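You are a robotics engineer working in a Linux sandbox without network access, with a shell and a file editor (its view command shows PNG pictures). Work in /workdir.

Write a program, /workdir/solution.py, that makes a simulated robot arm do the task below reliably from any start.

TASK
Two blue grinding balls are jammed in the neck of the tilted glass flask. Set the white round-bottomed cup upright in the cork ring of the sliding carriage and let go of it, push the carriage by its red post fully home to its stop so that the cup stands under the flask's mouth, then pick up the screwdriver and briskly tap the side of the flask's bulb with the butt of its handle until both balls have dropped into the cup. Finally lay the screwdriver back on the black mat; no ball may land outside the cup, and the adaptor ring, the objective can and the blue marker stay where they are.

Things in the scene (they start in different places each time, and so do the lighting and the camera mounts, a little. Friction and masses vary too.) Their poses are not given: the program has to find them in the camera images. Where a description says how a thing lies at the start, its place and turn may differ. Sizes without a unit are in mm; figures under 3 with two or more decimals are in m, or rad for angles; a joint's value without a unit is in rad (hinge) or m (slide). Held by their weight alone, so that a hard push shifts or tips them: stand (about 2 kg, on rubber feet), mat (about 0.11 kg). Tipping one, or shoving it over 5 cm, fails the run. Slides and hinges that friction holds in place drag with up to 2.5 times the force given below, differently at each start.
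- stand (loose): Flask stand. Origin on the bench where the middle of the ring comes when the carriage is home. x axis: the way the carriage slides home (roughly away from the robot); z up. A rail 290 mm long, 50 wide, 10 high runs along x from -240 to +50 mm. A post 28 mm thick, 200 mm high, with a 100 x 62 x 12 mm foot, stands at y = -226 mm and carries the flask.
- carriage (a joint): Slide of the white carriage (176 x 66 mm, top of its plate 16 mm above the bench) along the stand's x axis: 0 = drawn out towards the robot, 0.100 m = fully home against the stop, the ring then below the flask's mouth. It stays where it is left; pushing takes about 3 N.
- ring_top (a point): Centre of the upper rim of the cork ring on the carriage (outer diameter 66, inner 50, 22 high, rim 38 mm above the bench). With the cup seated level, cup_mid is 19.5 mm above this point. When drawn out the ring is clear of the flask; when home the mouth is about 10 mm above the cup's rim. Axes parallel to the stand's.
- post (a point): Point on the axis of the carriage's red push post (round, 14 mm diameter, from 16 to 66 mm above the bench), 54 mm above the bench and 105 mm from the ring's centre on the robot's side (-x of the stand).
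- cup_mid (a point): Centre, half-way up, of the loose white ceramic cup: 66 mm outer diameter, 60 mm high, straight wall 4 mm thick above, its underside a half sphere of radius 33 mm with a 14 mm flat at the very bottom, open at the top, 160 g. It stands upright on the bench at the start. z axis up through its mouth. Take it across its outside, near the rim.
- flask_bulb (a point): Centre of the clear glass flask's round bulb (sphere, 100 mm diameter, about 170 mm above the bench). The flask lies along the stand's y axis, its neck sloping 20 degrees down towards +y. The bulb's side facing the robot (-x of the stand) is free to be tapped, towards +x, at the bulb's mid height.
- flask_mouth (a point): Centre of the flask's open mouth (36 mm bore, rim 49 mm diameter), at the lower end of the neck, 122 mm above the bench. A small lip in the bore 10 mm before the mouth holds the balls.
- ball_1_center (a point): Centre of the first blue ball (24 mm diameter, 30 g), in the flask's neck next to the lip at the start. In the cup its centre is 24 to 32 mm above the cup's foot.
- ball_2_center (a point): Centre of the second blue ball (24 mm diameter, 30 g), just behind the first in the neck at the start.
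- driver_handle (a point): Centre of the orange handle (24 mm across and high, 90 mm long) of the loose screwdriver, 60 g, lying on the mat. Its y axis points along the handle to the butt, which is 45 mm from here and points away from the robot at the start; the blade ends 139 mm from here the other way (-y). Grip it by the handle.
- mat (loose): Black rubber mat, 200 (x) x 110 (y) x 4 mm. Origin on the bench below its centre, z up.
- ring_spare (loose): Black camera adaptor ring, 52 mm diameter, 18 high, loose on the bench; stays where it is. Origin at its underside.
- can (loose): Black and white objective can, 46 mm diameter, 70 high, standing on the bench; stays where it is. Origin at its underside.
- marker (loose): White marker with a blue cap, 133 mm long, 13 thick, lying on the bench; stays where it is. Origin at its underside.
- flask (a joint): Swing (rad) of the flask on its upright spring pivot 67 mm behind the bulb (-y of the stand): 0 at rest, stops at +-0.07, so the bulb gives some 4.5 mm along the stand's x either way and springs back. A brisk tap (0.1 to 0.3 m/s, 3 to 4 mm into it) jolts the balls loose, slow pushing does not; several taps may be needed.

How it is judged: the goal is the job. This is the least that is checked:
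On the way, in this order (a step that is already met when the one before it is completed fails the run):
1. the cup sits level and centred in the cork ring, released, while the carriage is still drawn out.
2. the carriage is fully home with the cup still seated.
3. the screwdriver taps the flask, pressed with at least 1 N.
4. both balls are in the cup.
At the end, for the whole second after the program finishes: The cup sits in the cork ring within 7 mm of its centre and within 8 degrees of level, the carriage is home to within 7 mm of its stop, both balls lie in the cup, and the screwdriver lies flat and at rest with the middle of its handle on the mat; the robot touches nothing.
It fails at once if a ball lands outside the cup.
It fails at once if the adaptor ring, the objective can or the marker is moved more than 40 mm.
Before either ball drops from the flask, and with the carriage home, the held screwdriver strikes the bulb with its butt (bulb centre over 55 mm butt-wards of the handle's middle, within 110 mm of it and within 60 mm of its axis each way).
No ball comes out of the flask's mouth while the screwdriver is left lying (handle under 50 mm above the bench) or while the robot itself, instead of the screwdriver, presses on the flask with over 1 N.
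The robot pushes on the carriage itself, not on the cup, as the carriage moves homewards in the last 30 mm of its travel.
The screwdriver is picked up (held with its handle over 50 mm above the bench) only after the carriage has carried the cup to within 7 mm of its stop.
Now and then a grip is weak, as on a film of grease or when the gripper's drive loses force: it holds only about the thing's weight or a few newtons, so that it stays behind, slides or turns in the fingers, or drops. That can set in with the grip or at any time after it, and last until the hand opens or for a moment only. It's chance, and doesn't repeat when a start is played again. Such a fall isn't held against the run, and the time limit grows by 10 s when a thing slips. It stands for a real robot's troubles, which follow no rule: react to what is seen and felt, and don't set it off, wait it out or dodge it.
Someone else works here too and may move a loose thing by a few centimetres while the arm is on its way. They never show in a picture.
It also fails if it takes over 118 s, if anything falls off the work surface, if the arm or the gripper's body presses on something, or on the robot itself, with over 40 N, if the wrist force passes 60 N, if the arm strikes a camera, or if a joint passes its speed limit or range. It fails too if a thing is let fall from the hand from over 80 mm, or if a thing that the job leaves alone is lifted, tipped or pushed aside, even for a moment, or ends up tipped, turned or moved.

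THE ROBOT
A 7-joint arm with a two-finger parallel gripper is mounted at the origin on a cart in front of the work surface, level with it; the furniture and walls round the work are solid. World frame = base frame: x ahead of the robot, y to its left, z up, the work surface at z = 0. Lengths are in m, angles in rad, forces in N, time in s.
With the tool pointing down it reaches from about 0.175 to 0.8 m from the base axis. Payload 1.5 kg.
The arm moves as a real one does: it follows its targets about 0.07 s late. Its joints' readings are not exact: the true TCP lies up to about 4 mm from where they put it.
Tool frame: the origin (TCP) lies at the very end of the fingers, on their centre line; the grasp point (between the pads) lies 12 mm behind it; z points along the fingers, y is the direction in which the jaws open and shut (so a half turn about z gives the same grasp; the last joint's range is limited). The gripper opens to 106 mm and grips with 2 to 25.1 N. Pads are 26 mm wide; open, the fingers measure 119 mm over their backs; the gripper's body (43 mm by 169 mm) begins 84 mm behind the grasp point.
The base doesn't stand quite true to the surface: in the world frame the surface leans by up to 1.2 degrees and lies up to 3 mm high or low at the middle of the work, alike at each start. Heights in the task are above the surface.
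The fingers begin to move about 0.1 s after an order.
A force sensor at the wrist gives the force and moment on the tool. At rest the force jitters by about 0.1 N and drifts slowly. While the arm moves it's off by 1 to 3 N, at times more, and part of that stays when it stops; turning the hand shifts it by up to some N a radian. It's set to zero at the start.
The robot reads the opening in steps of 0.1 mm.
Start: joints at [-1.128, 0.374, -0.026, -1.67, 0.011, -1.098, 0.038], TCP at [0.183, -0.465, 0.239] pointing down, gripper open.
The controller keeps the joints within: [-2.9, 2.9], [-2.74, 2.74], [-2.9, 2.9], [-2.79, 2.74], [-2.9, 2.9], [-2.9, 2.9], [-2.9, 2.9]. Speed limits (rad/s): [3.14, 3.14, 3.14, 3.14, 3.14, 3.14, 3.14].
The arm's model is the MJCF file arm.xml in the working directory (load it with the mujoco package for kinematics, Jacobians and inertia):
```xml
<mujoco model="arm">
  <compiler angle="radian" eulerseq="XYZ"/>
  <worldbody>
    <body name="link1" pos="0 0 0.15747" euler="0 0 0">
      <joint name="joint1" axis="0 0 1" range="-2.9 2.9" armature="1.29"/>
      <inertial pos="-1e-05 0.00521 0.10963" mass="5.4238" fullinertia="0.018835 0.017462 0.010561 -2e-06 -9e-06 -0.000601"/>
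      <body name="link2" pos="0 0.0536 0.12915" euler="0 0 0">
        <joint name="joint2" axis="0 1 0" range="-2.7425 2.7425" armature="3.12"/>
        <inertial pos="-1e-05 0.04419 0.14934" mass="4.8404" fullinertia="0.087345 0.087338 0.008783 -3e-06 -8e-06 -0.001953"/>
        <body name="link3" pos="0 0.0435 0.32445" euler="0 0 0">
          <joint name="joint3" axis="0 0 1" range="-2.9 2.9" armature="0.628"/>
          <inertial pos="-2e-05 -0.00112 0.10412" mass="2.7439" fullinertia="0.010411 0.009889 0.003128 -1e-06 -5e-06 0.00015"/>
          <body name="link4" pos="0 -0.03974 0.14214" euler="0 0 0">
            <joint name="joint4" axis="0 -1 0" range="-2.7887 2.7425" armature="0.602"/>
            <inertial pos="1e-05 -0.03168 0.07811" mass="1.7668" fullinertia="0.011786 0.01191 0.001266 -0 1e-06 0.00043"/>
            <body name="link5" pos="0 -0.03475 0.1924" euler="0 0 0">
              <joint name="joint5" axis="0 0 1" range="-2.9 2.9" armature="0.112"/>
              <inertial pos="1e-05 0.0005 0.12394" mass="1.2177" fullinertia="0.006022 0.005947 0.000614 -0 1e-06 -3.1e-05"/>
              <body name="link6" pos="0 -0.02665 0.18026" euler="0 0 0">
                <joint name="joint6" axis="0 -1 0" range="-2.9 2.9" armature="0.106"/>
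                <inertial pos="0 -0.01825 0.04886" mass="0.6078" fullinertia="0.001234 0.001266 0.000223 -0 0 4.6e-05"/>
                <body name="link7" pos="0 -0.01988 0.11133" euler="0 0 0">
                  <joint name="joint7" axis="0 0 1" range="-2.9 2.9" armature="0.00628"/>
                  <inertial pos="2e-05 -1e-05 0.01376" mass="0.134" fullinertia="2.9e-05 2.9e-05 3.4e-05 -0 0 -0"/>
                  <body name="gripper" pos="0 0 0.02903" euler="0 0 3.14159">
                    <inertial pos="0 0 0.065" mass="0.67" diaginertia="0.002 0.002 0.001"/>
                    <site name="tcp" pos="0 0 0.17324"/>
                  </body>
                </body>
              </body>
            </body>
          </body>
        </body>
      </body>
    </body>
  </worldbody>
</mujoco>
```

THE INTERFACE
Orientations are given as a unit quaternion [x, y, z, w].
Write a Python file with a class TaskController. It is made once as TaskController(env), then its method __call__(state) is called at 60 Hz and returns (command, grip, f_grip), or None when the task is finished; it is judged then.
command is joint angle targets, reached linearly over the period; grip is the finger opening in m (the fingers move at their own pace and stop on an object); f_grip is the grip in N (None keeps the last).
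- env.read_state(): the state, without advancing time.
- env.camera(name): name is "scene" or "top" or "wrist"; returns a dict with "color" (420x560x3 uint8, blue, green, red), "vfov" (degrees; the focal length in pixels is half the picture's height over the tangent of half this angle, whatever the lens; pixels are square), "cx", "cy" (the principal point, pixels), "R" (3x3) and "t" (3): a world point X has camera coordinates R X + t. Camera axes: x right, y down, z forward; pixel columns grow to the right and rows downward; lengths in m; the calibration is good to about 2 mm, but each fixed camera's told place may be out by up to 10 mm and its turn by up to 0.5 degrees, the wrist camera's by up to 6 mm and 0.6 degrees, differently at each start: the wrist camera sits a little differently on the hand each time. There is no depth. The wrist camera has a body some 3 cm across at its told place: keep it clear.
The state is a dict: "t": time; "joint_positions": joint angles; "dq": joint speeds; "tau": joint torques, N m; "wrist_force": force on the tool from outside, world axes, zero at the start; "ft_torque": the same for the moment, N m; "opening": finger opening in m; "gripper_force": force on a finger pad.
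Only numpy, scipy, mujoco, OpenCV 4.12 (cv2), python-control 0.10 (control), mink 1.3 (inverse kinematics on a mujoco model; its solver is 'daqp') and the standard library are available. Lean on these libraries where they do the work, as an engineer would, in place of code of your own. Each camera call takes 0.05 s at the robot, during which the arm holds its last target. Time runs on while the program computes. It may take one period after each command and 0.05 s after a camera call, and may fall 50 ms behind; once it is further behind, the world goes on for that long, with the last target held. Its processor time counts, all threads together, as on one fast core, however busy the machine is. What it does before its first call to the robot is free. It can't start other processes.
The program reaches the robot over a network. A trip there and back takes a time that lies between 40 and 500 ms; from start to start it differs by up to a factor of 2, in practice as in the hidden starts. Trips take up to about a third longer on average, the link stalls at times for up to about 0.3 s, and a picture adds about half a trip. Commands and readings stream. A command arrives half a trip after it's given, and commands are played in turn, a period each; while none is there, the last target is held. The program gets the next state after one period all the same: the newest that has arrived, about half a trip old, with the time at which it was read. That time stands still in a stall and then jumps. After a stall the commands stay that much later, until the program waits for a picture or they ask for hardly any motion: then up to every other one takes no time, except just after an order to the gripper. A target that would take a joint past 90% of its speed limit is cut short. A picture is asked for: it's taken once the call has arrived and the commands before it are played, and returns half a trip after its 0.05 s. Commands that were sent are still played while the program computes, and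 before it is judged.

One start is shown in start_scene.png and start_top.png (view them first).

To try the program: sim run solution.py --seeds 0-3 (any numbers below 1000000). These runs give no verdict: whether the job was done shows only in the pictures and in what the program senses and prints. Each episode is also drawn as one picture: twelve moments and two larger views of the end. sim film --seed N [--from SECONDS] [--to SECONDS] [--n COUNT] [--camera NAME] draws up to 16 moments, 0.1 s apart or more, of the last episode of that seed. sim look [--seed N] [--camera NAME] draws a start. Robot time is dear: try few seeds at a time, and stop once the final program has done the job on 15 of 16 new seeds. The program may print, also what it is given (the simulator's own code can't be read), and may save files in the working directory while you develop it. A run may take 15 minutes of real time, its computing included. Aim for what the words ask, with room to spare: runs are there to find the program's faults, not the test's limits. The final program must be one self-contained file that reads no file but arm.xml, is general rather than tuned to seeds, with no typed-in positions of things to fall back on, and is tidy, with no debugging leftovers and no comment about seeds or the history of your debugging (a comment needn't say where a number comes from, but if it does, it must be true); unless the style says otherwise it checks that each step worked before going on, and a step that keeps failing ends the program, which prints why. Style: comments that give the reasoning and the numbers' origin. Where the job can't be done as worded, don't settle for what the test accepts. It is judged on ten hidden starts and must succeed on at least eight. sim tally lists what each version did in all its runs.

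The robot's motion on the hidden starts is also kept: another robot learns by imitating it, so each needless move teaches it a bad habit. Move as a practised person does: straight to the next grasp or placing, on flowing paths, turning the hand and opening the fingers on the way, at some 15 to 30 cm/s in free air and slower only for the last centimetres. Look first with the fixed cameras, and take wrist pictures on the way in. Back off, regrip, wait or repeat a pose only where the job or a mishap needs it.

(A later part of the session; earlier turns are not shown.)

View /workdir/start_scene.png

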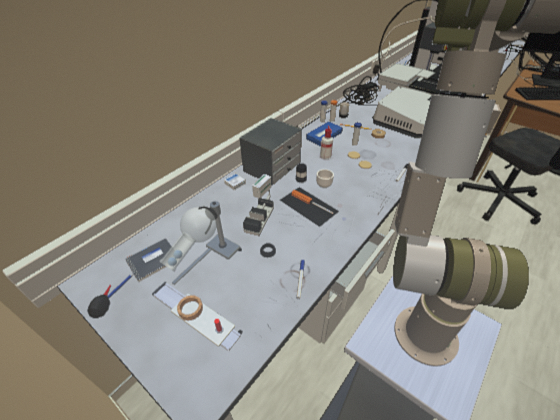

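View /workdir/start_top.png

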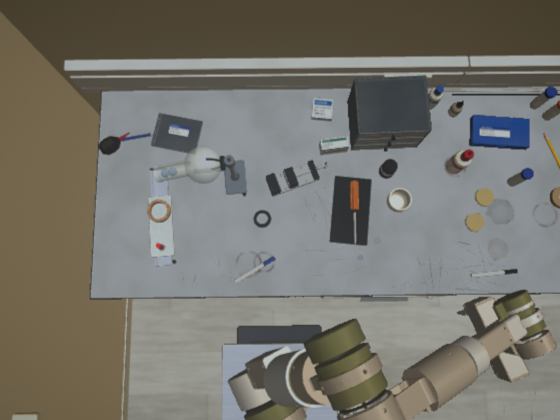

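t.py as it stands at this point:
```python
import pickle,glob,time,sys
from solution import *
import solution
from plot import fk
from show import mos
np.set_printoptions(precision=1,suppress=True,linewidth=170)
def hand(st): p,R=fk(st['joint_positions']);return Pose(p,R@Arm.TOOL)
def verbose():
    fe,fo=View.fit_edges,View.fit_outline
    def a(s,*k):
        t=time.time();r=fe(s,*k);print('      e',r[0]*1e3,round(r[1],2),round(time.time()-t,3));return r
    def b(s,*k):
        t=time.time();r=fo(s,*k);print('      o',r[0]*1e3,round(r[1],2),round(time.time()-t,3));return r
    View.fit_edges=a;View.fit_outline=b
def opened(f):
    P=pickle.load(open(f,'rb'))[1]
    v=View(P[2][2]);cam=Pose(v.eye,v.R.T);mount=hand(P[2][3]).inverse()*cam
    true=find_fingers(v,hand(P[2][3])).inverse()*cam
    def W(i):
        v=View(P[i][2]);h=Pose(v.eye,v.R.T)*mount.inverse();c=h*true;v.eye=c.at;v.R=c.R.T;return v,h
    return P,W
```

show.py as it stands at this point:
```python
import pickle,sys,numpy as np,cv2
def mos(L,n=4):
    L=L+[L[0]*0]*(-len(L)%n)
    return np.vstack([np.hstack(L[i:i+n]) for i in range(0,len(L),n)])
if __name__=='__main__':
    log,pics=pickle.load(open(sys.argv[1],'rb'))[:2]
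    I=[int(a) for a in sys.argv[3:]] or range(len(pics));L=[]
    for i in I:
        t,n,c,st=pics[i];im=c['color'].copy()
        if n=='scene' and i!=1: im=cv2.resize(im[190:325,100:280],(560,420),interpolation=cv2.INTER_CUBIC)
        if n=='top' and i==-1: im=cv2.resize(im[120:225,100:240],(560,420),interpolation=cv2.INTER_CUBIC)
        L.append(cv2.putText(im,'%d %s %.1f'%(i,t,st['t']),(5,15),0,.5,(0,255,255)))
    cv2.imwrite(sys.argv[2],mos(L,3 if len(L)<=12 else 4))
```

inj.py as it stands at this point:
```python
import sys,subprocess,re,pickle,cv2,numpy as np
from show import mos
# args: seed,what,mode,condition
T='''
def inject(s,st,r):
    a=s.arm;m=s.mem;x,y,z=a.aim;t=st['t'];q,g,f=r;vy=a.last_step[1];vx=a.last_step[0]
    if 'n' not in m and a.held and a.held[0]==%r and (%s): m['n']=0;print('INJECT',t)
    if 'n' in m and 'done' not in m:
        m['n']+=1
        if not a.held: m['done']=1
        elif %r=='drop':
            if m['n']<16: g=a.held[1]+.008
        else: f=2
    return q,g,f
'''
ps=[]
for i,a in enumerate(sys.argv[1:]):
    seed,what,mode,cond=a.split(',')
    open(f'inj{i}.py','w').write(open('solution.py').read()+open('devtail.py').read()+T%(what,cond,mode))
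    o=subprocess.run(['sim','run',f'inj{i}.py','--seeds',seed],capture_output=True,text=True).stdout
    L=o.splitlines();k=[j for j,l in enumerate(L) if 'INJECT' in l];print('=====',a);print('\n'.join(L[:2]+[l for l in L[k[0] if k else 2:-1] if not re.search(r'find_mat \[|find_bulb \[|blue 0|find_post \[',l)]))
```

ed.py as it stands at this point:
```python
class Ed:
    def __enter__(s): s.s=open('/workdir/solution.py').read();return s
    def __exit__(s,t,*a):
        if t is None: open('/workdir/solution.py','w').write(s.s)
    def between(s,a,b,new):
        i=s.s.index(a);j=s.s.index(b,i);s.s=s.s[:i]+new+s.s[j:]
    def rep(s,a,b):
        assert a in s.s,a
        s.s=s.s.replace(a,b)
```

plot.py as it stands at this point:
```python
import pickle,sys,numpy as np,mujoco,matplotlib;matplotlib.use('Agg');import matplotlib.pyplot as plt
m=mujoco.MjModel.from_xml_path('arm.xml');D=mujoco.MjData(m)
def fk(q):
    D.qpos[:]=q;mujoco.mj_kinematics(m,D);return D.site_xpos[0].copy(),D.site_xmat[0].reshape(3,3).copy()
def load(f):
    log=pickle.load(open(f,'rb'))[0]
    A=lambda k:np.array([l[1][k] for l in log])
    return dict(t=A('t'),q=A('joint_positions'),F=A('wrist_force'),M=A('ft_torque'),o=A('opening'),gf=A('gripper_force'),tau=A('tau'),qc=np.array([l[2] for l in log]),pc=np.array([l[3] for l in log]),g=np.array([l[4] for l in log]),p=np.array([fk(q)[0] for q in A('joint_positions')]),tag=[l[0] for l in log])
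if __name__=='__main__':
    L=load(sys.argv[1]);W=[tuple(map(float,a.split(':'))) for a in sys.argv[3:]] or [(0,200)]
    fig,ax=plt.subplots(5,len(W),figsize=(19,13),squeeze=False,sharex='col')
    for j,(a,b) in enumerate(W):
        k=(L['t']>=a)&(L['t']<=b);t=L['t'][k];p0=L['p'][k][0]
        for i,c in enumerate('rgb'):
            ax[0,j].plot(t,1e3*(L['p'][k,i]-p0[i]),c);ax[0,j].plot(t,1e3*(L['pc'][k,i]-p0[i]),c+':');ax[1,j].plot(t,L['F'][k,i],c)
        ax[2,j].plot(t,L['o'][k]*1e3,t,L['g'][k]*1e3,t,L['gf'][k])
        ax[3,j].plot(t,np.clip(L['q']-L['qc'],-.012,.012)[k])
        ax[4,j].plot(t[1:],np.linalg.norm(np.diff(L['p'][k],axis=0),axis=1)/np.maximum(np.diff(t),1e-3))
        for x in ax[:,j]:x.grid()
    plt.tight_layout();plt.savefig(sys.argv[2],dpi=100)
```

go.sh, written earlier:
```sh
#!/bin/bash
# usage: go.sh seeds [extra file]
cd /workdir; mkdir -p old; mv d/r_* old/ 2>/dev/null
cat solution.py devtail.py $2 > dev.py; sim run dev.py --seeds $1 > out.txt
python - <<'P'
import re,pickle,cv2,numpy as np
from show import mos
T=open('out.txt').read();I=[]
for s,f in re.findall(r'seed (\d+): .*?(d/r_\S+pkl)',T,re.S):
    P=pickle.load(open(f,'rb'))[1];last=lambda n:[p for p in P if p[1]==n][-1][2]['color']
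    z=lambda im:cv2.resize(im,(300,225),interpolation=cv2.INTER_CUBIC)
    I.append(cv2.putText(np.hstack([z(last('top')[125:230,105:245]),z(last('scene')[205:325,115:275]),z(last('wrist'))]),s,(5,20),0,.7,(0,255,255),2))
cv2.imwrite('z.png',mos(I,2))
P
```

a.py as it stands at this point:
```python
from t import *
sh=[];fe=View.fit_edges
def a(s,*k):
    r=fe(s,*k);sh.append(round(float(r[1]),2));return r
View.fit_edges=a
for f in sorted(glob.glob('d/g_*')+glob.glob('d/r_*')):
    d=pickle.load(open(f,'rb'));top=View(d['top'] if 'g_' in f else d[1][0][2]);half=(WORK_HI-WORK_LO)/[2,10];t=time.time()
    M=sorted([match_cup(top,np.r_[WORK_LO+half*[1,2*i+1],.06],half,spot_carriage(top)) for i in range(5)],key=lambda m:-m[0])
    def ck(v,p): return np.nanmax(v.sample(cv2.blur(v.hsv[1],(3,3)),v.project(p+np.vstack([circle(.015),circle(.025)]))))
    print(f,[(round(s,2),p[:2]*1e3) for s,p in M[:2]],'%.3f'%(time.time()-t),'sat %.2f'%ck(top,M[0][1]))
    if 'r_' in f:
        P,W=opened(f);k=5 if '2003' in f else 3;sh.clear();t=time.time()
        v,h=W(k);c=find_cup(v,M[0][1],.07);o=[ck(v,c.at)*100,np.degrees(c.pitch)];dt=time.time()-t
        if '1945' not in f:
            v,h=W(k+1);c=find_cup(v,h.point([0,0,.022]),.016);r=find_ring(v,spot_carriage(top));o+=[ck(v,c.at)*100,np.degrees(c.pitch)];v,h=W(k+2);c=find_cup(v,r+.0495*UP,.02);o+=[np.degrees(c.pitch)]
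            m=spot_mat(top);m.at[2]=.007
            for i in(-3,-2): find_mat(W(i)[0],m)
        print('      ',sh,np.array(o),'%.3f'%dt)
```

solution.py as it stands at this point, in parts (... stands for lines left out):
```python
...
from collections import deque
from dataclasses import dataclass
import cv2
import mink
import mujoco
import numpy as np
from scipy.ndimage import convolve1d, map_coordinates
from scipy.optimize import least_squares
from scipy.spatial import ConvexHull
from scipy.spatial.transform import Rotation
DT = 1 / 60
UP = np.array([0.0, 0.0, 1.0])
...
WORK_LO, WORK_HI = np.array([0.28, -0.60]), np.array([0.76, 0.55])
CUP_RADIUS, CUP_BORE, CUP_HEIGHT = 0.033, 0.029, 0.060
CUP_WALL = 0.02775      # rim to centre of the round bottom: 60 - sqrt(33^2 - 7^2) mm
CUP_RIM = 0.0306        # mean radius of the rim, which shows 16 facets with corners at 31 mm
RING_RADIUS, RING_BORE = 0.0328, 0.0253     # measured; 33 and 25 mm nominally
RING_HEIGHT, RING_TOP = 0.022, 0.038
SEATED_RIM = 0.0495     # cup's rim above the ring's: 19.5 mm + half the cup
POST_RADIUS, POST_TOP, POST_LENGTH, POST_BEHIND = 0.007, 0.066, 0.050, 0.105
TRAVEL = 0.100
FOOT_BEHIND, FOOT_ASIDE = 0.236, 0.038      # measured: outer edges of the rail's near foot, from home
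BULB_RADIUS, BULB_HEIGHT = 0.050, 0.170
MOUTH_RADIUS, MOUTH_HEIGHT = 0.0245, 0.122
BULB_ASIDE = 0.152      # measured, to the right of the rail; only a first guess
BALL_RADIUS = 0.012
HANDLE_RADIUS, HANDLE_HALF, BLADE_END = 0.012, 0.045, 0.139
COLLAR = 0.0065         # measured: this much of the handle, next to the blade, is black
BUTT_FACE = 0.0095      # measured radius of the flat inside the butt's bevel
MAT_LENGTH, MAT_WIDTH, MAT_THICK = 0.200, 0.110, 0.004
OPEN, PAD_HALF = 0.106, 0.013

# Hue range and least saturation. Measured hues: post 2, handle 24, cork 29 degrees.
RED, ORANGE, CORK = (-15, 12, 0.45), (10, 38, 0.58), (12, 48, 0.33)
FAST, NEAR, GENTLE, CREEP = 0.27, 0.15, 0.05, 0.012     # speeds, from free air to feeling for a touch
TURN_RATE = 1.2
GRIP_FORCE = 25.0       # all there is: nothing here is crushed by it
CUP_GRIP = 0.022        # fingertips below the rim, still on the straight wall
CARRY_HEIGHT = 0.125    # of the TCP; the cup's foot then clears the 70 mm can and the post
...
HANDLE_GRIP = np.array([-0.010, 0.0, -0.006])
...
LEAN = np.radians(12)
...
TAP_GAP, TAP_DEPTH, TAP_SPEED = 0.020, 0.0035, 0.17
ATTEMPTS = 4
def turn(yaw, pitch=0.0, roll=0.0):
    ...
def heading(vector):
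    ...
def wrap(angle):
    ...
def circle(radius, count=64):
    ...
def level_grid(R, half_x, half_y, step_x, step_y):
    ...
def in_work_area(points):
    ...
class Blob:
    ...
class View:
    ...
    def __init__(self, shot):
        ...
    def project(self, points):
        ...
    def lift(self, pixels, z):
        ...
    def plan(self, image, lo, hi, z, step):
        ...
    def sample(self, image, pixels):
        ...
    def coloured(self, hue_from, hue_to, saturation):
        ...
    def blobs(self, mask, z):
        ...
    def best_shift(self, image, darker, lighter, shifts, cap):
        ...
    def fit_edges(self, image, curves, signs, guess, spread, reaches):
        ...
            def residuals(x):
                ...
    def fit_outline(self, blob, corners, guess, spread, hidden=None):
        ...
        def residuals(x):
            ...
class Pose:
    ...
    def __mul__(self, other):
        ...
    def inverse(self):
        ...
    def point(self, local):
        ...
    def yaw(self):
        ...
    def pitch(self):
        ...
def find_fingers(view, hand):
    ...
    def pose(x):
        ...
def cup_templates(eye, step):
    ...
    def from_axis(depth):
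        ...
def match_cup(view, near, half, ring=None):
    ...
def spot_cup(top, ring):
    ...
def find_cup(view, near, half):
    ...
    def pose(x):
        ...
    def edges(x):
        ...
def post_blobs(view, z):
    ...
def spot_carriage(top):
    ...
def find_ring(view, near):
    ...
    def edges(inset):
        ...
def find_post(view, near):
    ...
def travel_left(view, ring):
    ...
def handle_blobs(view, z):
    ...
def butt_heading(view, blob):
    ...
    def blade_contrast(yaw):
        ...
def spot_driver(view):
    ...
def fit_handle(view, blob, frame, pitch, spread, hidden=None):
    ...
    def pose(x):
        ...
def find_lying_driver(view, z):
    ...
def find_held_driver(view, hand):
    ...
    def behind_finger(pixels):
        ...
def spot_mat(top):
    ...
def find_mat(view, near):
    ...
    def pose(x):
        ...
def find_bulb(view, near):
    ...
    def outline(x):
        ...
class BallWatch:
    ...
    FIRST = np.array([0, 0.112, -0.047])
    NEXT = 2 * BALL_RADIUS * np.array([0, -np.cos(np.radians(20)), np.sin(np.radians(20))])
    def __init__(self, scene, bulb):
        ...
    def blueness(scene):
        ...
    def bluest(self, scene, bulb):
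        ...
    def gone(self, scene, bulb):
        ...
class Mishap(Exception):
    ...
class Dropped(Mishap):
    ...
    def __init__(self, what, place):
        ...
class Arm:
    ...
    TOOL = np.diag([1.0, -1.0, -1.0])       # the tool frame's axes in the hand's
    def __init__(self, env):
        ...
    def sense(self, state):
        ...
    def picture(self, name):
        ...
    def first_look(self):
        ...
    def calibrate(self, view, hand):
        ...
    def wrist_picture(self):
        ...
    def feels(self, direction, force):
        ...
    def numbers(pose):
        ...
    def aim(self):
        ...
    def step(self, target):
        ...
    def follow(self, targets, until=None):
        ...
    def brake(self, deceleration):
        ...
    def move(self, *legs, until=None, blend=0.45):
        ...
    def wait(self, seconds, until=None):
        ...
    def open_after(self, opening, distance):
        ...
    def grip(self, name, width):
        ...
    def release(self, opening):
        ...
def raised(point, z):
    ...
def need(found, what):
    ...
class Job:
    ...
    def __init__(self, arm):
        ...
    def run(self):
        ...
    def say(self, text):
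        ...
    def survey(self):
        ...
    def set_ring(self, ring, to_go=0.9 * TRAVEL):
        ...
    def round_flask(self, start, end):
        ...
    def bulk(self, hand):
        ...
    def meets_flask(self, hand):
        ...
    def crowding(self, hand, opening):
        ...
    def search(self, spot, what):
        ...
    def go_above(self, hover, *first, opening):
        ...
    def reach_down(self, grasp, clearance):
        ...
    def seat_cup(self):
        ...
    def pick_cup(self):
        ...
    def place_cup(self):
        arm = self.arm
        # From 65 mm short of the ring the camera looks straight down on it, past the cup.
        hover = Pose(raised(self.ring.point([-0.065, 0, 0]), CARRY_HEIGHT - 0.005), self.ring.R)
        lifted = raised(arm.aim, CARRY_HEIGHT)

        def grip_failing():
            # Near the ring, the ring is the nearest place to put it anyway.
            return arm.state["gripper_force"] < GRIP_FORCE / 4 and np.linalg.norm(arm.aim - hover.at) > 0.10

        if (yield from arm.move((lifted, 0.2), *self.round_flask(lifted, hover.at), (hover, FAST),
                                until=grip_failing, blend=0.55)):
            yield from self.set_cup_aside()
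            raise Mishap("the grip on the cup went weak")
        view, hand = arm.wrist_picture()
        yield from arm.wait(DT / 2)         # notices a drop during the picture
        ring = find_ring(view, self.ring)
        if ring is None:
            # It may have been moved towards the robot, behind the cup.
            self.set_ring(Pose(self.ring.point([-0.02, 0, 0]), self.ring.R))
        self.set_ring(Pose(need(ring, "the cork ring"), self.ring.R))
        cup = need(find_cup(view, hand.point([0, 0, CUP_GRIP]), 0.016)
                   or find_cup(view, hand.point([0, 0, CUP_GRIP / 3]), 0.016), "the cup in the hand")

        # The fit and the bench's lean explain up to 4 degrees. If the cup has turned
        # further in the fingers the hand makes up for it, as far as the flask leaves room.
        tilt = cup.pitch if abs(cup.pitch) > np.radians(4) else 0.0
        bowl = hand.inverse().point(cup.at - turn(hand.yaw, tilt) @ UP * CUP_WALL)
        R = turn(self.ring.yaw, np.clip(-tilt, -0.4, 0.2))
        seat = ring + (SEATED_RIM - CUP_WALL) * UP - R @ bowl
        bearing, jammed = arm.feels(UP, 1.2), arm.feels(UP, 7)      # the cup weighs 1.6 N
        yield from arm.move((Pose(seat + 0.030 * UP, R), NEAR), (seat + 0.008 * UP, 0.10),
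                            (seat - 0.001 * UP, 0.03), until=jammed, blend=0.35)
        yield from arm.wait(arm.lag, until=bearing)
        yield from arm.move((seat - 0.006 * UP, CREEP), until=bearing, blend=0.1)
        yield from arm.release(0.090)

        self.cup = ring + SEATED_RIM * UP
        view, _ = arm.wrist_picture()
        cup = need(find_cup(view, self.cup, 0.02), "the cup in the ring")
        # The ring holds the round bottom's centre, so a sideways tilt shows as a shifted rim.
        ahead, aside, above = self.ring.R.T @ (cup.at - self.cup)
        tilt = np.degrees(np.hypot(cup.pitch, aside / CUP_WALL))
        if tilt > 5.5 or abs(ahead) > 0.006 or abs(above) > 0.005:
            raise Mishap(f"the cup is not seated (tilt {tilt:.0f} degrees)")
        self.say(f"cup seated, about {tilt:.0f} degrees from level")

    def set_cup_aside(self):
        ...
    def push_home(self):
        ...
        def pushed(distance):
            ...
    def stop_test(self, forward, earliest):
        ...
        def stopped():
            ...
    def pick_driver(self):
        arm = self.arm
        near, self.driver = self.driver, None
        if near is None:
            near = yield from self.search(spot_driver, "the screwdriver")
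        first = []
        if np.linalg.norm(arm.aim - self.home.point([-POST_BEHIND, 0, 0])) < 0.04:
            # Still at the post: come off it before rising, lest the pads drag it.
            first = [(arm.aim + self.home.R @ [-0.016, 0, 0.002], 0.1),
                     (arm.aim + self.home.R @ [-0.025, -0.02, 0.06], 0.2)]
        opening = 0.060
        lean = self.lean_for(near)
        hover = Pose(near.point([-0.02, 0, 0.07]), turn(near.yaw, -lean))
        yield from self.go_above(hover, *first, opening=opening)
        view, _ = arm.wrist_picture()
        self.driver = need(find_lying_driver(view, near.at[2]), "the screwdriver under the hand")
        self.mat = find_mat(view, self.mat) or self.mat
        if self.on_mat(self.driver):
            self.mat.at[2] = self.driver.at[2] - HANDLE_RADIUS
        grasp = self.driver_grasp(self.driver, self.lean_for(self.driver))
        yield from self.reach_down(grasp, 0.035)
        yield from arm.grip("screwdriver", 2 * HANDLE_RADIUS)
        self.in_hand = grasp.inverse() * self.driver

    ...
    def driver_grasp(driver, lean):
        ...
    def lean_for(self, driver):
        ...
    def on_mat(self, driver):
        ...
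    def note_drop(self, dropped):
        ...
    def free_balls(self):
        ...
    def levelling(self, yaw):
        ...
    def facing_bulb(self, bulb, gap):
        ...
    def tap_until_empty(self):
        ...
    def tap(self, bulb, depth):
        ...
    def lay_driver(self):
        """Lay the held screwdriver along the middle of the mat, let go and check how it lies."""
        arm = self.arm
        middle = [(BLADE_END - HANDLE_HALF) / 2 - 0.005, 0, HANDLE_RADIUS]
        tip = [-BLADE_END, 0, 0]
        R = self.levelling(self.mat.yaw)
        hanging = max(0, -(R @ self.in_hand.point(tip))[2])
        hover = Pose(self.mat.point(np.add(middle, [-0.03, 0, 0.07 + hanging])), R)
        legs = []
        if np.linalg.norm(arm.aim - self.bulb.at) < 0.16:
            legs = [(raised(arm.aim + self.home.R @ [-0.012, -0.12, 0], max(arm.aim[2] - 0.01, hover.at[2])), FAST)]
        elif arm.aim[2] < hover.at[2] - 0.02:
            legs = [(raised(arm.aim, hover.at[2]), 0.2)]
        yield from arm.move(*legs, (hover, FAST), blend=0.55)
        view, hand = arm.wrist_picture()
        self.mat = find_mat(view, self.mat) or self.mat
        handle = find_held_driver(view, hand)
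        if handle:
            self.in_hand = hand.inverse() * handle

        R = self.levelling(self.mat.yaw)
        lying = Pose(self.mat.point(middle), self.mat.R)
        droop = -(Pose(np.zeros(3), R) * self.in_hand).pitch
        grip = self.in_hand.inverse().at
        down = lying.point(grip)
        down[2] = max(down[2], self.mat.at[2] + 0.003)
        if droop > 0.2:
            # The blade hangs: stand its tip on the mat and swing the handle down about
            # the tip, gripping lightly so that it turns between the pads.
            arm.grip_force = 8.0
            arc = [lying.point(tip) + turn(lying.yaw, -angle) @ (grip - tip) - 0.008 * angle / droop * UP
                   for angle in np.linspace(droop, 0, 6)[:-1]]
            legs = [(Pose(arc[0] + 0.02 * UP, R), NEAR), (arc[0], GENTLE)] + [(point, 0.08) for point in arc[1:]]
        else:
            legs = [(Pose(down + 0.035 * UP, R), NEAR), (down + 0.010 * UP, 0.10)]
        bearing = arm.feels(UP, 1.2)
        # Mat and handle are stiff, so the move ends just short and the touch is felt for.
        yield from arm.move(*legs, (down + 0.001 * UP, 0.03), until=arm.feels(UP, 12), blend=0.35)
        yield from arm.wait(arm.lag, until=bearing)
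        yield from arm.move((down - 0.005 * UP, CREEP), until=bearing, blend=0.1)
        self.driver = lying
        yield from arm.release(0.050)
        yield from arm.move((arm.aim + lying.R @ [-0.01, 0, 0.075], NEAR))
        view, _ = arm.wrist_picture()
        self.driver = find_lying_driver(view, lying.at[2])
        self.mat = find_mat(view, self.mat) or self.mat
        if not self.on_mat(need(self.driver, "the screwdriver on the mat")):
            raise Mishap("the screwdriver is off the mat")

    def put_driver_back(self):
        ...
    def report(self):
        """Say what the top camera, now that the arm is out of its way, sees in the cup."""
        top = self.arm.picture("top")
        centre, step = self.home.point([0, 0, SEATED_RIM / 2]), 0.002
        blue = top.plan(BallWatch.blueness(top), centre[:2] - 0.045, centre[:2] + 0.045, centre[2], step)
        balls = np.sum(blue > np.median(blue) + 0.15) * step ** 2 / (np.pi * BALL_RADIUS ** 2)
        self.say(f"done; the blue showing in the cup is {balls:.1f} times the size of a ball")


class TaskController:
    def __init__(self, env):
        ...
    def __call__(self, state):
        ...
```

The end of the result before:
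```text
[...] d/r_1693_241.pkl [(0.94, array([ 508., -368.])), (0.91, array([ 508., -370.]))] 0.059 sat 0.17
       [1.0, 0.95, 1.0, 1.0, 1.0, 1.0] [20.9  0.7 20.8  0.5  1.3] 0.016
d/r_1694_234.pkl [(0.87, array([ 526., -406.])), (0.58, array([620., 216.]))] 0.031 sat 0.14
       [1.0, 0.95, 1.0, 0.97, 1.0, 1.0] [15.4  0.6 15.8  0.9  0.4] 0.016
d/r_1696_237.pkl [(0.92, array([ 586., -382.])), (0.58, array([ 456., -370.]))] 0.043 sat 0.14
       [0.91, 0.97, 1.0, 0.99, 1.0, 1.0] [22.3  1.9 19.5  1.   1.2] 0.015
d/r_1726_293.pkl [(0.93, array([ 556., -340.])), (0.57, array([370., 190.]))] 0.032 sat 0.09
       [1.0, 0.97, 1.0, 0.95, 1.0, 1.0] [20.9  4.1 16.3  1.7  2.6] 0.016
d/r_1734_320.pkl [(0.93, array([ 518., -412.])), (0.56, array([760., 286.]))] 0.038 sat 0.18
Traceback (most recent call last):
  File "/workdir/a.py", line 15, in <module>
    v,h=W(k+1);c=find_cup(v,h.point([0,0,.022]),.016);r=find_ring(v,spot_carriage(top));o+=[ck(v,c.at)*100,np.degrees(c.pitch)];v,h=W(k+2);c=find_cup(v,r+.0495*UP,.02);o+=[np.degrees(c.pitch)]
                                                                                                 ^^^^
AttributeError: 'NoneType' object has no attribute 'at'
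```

```bash
cd /workdir; cat > b.py <<'E'
from t import *
P,W=opened('d/r_1734_320.pkl');verbose()
v,h=W(4);n=h.point([0,0,.022]);print(n*1e3,match_cup(v,n,.016)[0],match_cup(v,n,.016)[1]*1e3);print(find_cup(v,n,.016))
E
python b.py; python show.py d/r_1734_320.pkl z.png 3 4 5
```

View /workdir/z.png

```text
[ 507.4 -401.2  121.8] 0.2798081934452057 [ 523.4 -385.2  121.8]
      e [ 520.4 -392.6  138.2 -341.6   48.1    1.5] 0.19 0.02
None
```

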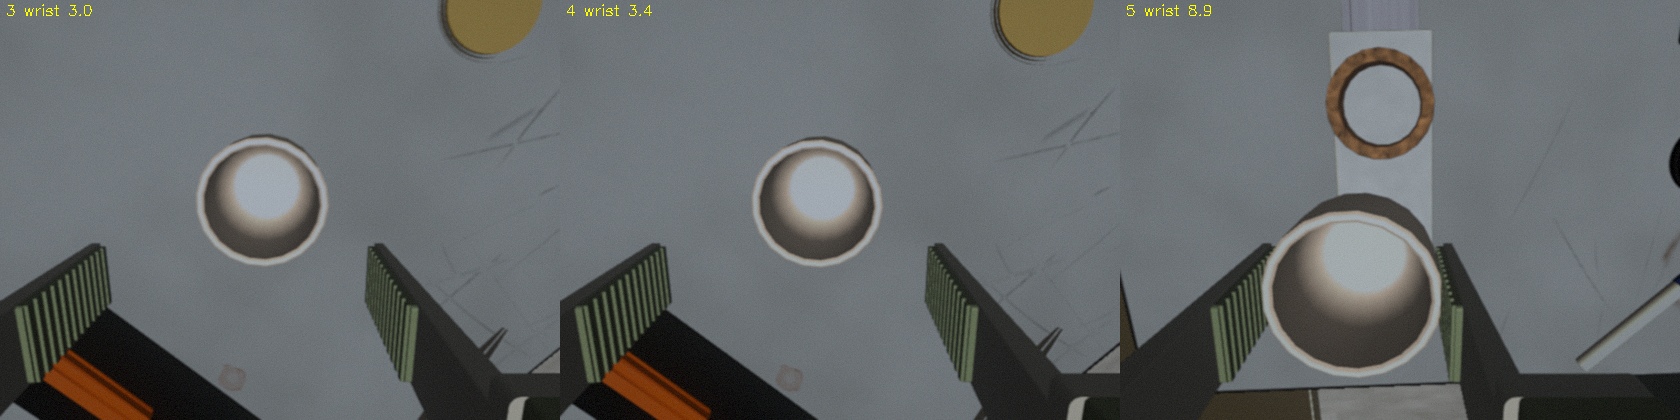

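```bash
cd /workdir; cat > b.py <<'E'
from t import *
P,W=opened('d/r_1734_320.pkl')
for i in (3,4):
    v,h=W(i);print(h.at*1e3,find_cup(v,np.array([.516,-.42,.06]),.03).at*1e3)
E
python b.py; sed -i "s/k=5 if '2003' in f else 3/k=5 if '2003' in f else 4 if '1734' in f else 3/" a.py; python a.py | tail -14
python inj.py '24,cup,weak,y>-.2' '25,cup,drop,y>.25 and abs(vy)<.0003' '26,screwdriver,drop,z>.15 and y>.1 and vx>.002' '27,cup,drop,z>.09'
```

```text
[ 508.4 -399.    98.2] [ 515.8 -419.9   60.6]
[ 507.4 -401.2   99.8] [ 515.9 -419.5   60.3]
d/r_1734_320.pkl [(0.93, array([ 518., -412.])), (0.56, array([760., 286.]))] 0.037 sat 0.18
       [1.0, 0.99, 1.0, 1.0, 1.0, 1.0] [22.6  1.2 23.5  0.9  0.9] 0.016
d/r_1737_305.pkl [(0.92, array([ 498., -394.])), (0.59, array([ 574., -220.]))] 0.033 sat 0.22
       [1.0, 0.98, 1.0, 0.98, 1.0, 1.0] [25.3  1.6 26.4  0.5  1.2] 0.016
d/r_1750_306.pkl [(0.93, array([ 544., -440.])), (0.57, array([748., 284.]))] 0.037 sat 0.24
       [1.0, 0.99, 1.0, 0.98, 1.0, 1.0] [28.   1.  27.6  0.8  0.8] 0.017
d/r_1945_764.pkl [(0.88, array([ 472., -458.])), (0.58, array([756., 272.]))] 0.031 sat 0.04
       [1.0] [6.5 0.4] 0.019
d/r_1965_833.pkl [(0.94, array([ 590., -352.])), (0.6, array([528., 264.]))] 0.044 sat 0.20
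       [1.0, 0.97, 1.0, 0.96, 1.0, 1.0] [23.3  1.7 24.2  0.8  0.9] 0.017
d/r_1984_900.pkl [(0.89, array([ 508., -386.])), (0.58, array([758., 274.]))] 0.036 sat 0.25
       [1.0, 0.98, 1.0, 0.98, 1.0, 1.0] [29.5  2.8 30.3  0.9  1.8] 0.017
d/r_2003_977.pkl [(0.93, array([ 556., -382.])), (0.66, array([ 556., -370.]))] 0.031 sat 0.10
       [0.93, 0.87, 1.0, 0.87, 1.0, 1.0] [13.5  0.4 13.6  0.9  0.6] 0.018
===== 24,cup,weak,y>-.2
seed 24: ran (36.86 s, 0.09 s of it while the program computed)
  peaks (forces smoothed over 0.04 s; joint_speed as a share of its limit): {'wrist_N': 21.99, 'joint_speed': 0.23}; upsets: ['cup was moved 35 mm at 2.1 s']
    INJECT 5.9667
    [  8.6 s] seat_cup: the grip on the cup went weak
          find_cup [472.7 -45.6  57.1] [-5.8  0.9 -0.5]
          find_ring [491.8 356.5  29.2]
          find_cup [413.3 358.6 141.5] [ 6.7  0.8 -0.5]
          find_cup [492.2 357.   78.4] [ 6.6  0.7 -0.4]
    [ 16.2 s] cup seated, about 1 degrees from level
          travel_left 83.4
    [ 20.2 s] carriage home after 84 mm
          find_lying_driver [ 516.4 -175.9   18.7] [ 2. -0.  0.]
          find_held_driver [466.  200.  158.7] [6.8 0.5 0. ] rel [10.1  0.1  0.6]
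    [ 28.7 s] tapped
          find_held_driver [483.6 202.7 161.8] [ 6.9  1.  -0.1] rel [10.1  0.   0.6]
    [ 29.4 s] the flask's neck is empty
          find_held_driver [ 496.5 -186.    92.7] [-3.  -0.5  0. ] rel [10.7 -0.   1.9]
          find_lying_driver [ 516.3 -187.2   18.8] [-2.9 -0.   0. ]
    [ 35.1 s] screwdriver back on the mat
    [ 35.5 s] done; the blue showing in the cup is 1.5 times the size of a ball
    d/r_2234_156.pkl
seed 24 drawn, picture: /workdir/pics/film_29_24.png
===== 25,cup,drop,y>.25 and abs(vy)<.0003
seed 25: ran (39.78 s, 0.09 s of it while the program computed)
  peaks (forces smoothed over 0.04 s; joint_speed as a share of its limit): {'wrist_N': 18.63, 'joint_speed': 0.36}
    INJECT 9.0417
          find_ring [550.2 333.9  28.9]
          find_cup [466.5 323.5 142.2] [ 3.9  0.3 -0.6]
    [ 10.4 s] seat_cup: the cup slipped out of the fingers
          find_cup [488.9 310.5  68.4] [33.7  1.7  0. ]
          find_ring [549.5 333.7  29. ]
          find_cup [483.1 328.3 141.1] [ 3.8  1.5 -0.2]
          find_cup [550.  334.1  77.5] [ 3.8  2.  -0.2]
    [ 17.1 s] cup seated, about 2 degrees from level
          travel_left 82.6
    [ 21.3 s] carriage home after 83 mm
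          find_lying_driver [ 491.8 -226.8   19.9] [-1.3 -0.   0. ]
          find_held_driver [515.2 178.9 157.3] [ 4.4  0.1 -0. ] rel [ 9.7  0.1 -0.1]
    [ 30.5 s] tapped
          find_held_driver [532.8 179.8 160.8] [ 4.2  1.2 -0.1] rel [ 9.7  0.2 -0.3]
    [ 31.4 s] the flask's neck is empty
          find_held_driver [ 468.7 -224.7   93.5] [-5.5 -0.6  0. ] rel [10.6  0.1  1.3]
          find_lying_driver [ 489.  -226.1   19.5] [-5.2 -0.  -0. ]
    [ 37.9 s] screwdriver back on the mat
    [ 38.3 s] done; the blue showing in the cup is 1.2 times the size of a ball
    d/r_2254_233.pkl
seed 25 drawn, picture: /workdir/pics/film_30_25.png
===== 26,screwdriver,drop,z>.15 and y>.1 and vx>.002
seed 26: ran (38.31 s, 0.16 s of it while the program computed)
  peaks (forces smoothed over 0.04 s; joint_speed as a share of its limit): {'wrist_N': 12.44, 'joint_speed': 0.61}
    INJECT 22.6417
    [ 23.3 s] tapped
    [ 24.3 s] free_balls: the screwdriver slipped out of the fingers
          find_lying_driver [539.  204.1   9.1] [-4.3 -0.  -0. ]
          find_mat None
          find_held_driver [480.  159.7 158.6] [ 9.8 -6.9  0.6] rel [ 5.7  0.6 -9.6]
    [ 30.5 s] tapped
          find_held_driver [492.2 165.8 166.3] [10.1  7.3  0.3] rel [ 5.8  0.4 -9. ]
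    [ 31.2 s] the flask's neck is empty
          find_held_driver [ 458.3 -248.8  105.1] [-3.5  4.6 -0.4] rel [ 8.7 -0.1 -4.8]
          find_lying_driver [ 478.3 -248.9   21.2] [-3.9 -0.   0. ]
    [ 36.5 s] screwdriver back on the mat
    [ 36.9 s] done; the blue showing in the cup is 1.3 times the size of a ball
    d/r_2273_307.pkl
seed 26 drawn, picture: /workdir/pics/film_31_26.png
===== 27,cup,drop,z>.09
seed 27: ran (34.03 s, 0.15 s of it while the program computed)
  peaks (forces smoothed over 0.04 s; joint_speed as a share of its limit): {'wrist_N': 24.47, 'joint_speed': 0.26}; upsets: ['cup was moved 32 mm at 1.8 s']
    INJECT 4.9167
    [  5.7 s] seat_cup: the cup slipped out of the fingers
          find_cup [ 427.4 -360.    60.5] [-35.6   0.6  -2. ]
          find_ring [515.9 325.5  29.5]
          find_cup [448.8 318.6 142.1] [ 3.8  0.8 -0.8]
          find_cup [515.7 326.3  77.7] [ 3.6  0.8 -0.7]
    [ 14.0 s] cup seated, about 2 degrees from level
          travel_left 89.5
    [ 18.0 s] carriage home after 90 mm
          find_lying_driver [ 510.7 -142.5   17.9] [-4.1 -0.  -0. ]
          find_held_driver [485.9 171.2 159. ] [ 3.5  1.  -0. ] rel [9.8 0.2 0.9]
    [ 26.1 s] tapped
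          find_held_driver [504.  172.5 162.5] [ 3.6  1.2 -0.1] rel [9.7 0.2 0.9]
    [ 26.7 s] the flask's neck is empty
          find_held_driver [ 487.2 -143.8   92.5] [ 6.7 -1.5 -0. ] rel [10.4  0.1  2.4]
          find_lying_driver [ 508.2 -141.1   18.1] [ 6.7 -0.   0. ]
    [ 32.3 s] screwdriver back on the mat
    [ 32.6 s] done; the blue showing in the cup is 1.4 times the size of a ball
    d/r_2293_377.pkl
seed 27 drawn, picture: /workdir/pics/film_32_27.png
```

```bash
cd /workdir; python - <<'E'
from ed import Ed
with Ed() as e:
    e.rep("COLLAR = 0.0065","COLLAR = 0.0057")
    e.rep("        hover = Pose(near.point([-0.02, 0, 0.07]),","        # High enough to pass over the can, and short enough to see the whole handle past the fingers.\n        hover = Pose(near.point([-0.035, 0, 0.08]),")
    e.rep("[-0.025, -0.02, 0.06]","[-0.025, -0.02, 0.065]")
    e.rep("(down + 0.001 * UP, 0.03)","(down + 0.0015 * UP, 0.03)")
    e.between("        cup = need(find_cup(view, hand.point([0, 0, CUP_GRIP])","\n        # The fit and",'''        # Look for the rim where it was gripped, then slid down. Unseen, it is taken
        # to be as gripped; the check after letting go shows whether that was right.
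        gripped = Pose(hand.point([0, 0, CUP_GRIP]), hand.R)
        cup = find_cup(view, gripped.at, 0.016) or find_cup(view, gripped.at - 0.014 * UP, 0.016) or gripped
''')
    e.between('''        self.say(f"done; the blue''',"\n\nclass TaskController",'''        # Rim and mouth hide some of the pair, which measured 1.1 to 1.7 times a ball's area.
        self.say(f"{'done' if balls > 1 else 'finished, but both balls may not be in the cup'}: "
                 f"the blue showing in the cup has {balls:.1f} times a ball's area")
''')
E
cat > x.py <<'E'
_g=HANDLE_GRIP.copy();HANDLE_GRIP[0]=OFF
def inject(s,st,r):
    a=s.arm;m=s.mem;q,g,f=r
    if a.held and a.held[0]=='screwdriver' and m.get('n',0)<NN:
        m['n']=m.get('n',0)+1;HANDLE_GRIP[:]=_g;f=2
    return q,g,f
E
sed -i 's/OFF/.032/;s/NN/200/' x.py; cat > pk.py <<'E'
import glob,numpy as np
from plot import load
for f in sorted(glob.glob('d/r_*')):
    L=load(f);n=np.linalg.norm(L['F'],axis=1);i=n.argmax();print(f,L['t'][i],L['F'][i].round(1),(L['p'][i]*1e3).round(1),(L['pc'][i]*1e3).round(1))
E
python pk.py | tail -4; ./go.sh 28 x.py; sed -n '1,2p;/carriage home/,$p' out.txt; python show.py d/r_* z.png 7 8 9 10 11 12; python plot.py d/r_* z2.png 17:50
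```

View /workdir/z.png

View /workdir/z2.png

```text
d/r_2234_156.pkl 33.9 [-6.5  4.6 21.1] [ 506.4 -186.3   12.6] [ 506.2 -186.2    9.8]
d/r_2254_233.pkl 36.4667 [-6.2  3.8 17.9] [ 478.8 -225.    13.8] [ 478.5 -224.9   13.7]
d/r_2273_307.pkl 15.0167 [-9.  -0.6  8.4] [450.4 311.1  30.7] [440.  305.1  43.4]
d/r_2293_377.pkl 30.9917 [-7.7  4.3 23.5] [ 498.4 -141.9   11.7] [ 498.1 -141.7    8.7]
seed 28: ran (49.88 s, 0.15 s of it while the program computed)
  peaks (forces smoothed over 0.04 s; joint_speed as a share of its limit): {'wrist_N': 17.23, 'joint_speed': 0.29}
    [ 16.6 s] carriage home after 92 mm
          find_lying_driver [ 545.  -230.4   17.2] [-3.6 -0.  -0. ]
          find_mat [ 505.7 -213.8    4. ] [2.9 0.  0. ]
          find_held_driver [446.2 233.8 121.8] [ -5.3 -14.2   0.6] rel [-41.6   5.5 -25.3]
          find_bulb [580.5 223.3 160.4] rel [3.8 0.8 0. ]
          find_mat [ 505.8 -213.9    5.2] [2.8 0.  0. ]
          find_held_driver [ 484.  -210.5  130.1] [ -1.  -20.1   0.8] rel [-36.9   4.4 -17. ]
          find_lying_driver [ 555.1 -212.2   15.3] [ 4.4 -0.   0. ]
          find_mat [ 506.7 -213.6    5.2] [2.7 0.  0. ]
    [ 33.2 s] free_balls: the screwdriver shifted in the fingers
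          find_lying_driver [ 554.7 -212.    17.2] [ 4.5 -0.   0. ]
          find_mat [ 505.7 -213.8    5.2] [2.9 0.  0. ]
          find_held_driver [453.1 229.2 158. ] [-2.6  0.5  0.1] rel [10.5  0.2  0.5]
          find_bulb [581.  223.  160.4] rel [ 0.5 -0.2  0. ]
          blue 0.117 [-1  5]
    [ 40.4 s] tapped
          find_held_driver [465.8 228.2 161.1] [-2.7  0.3 -0. ] rel [10.5  0.2  0.8]
          find_bulb [581.  222.9 160.4] rel [-0.  -0.1  0. ]
          blue 0.003 [-1  5]
    [ 41.4 s] the flask's neck is empty
          find_mat [ 505.6 -213.8    5.2] [3. 0. 0.]
          find_held_driver [ 526.6 -213.4   90.7] [ 2.5 -1.5  0. ] rel [11.   0.1  1.9]
          find_lying_driver [ 547.7 -212.4   16.4] [ 3. -0.  0.]
          find_mat [ 505.8 -213.7    5.2] [2.8 0.  0. ]
    [ 47.9 s] screwdriver back on the mat
    [ 48.4 s] done: the blue showing in the cup has 1.1 times a ball's area
    d/r_2340_502.pkl
seed 28 drawn, picture: /workdir/pics/film_33_28.png
1 run
```

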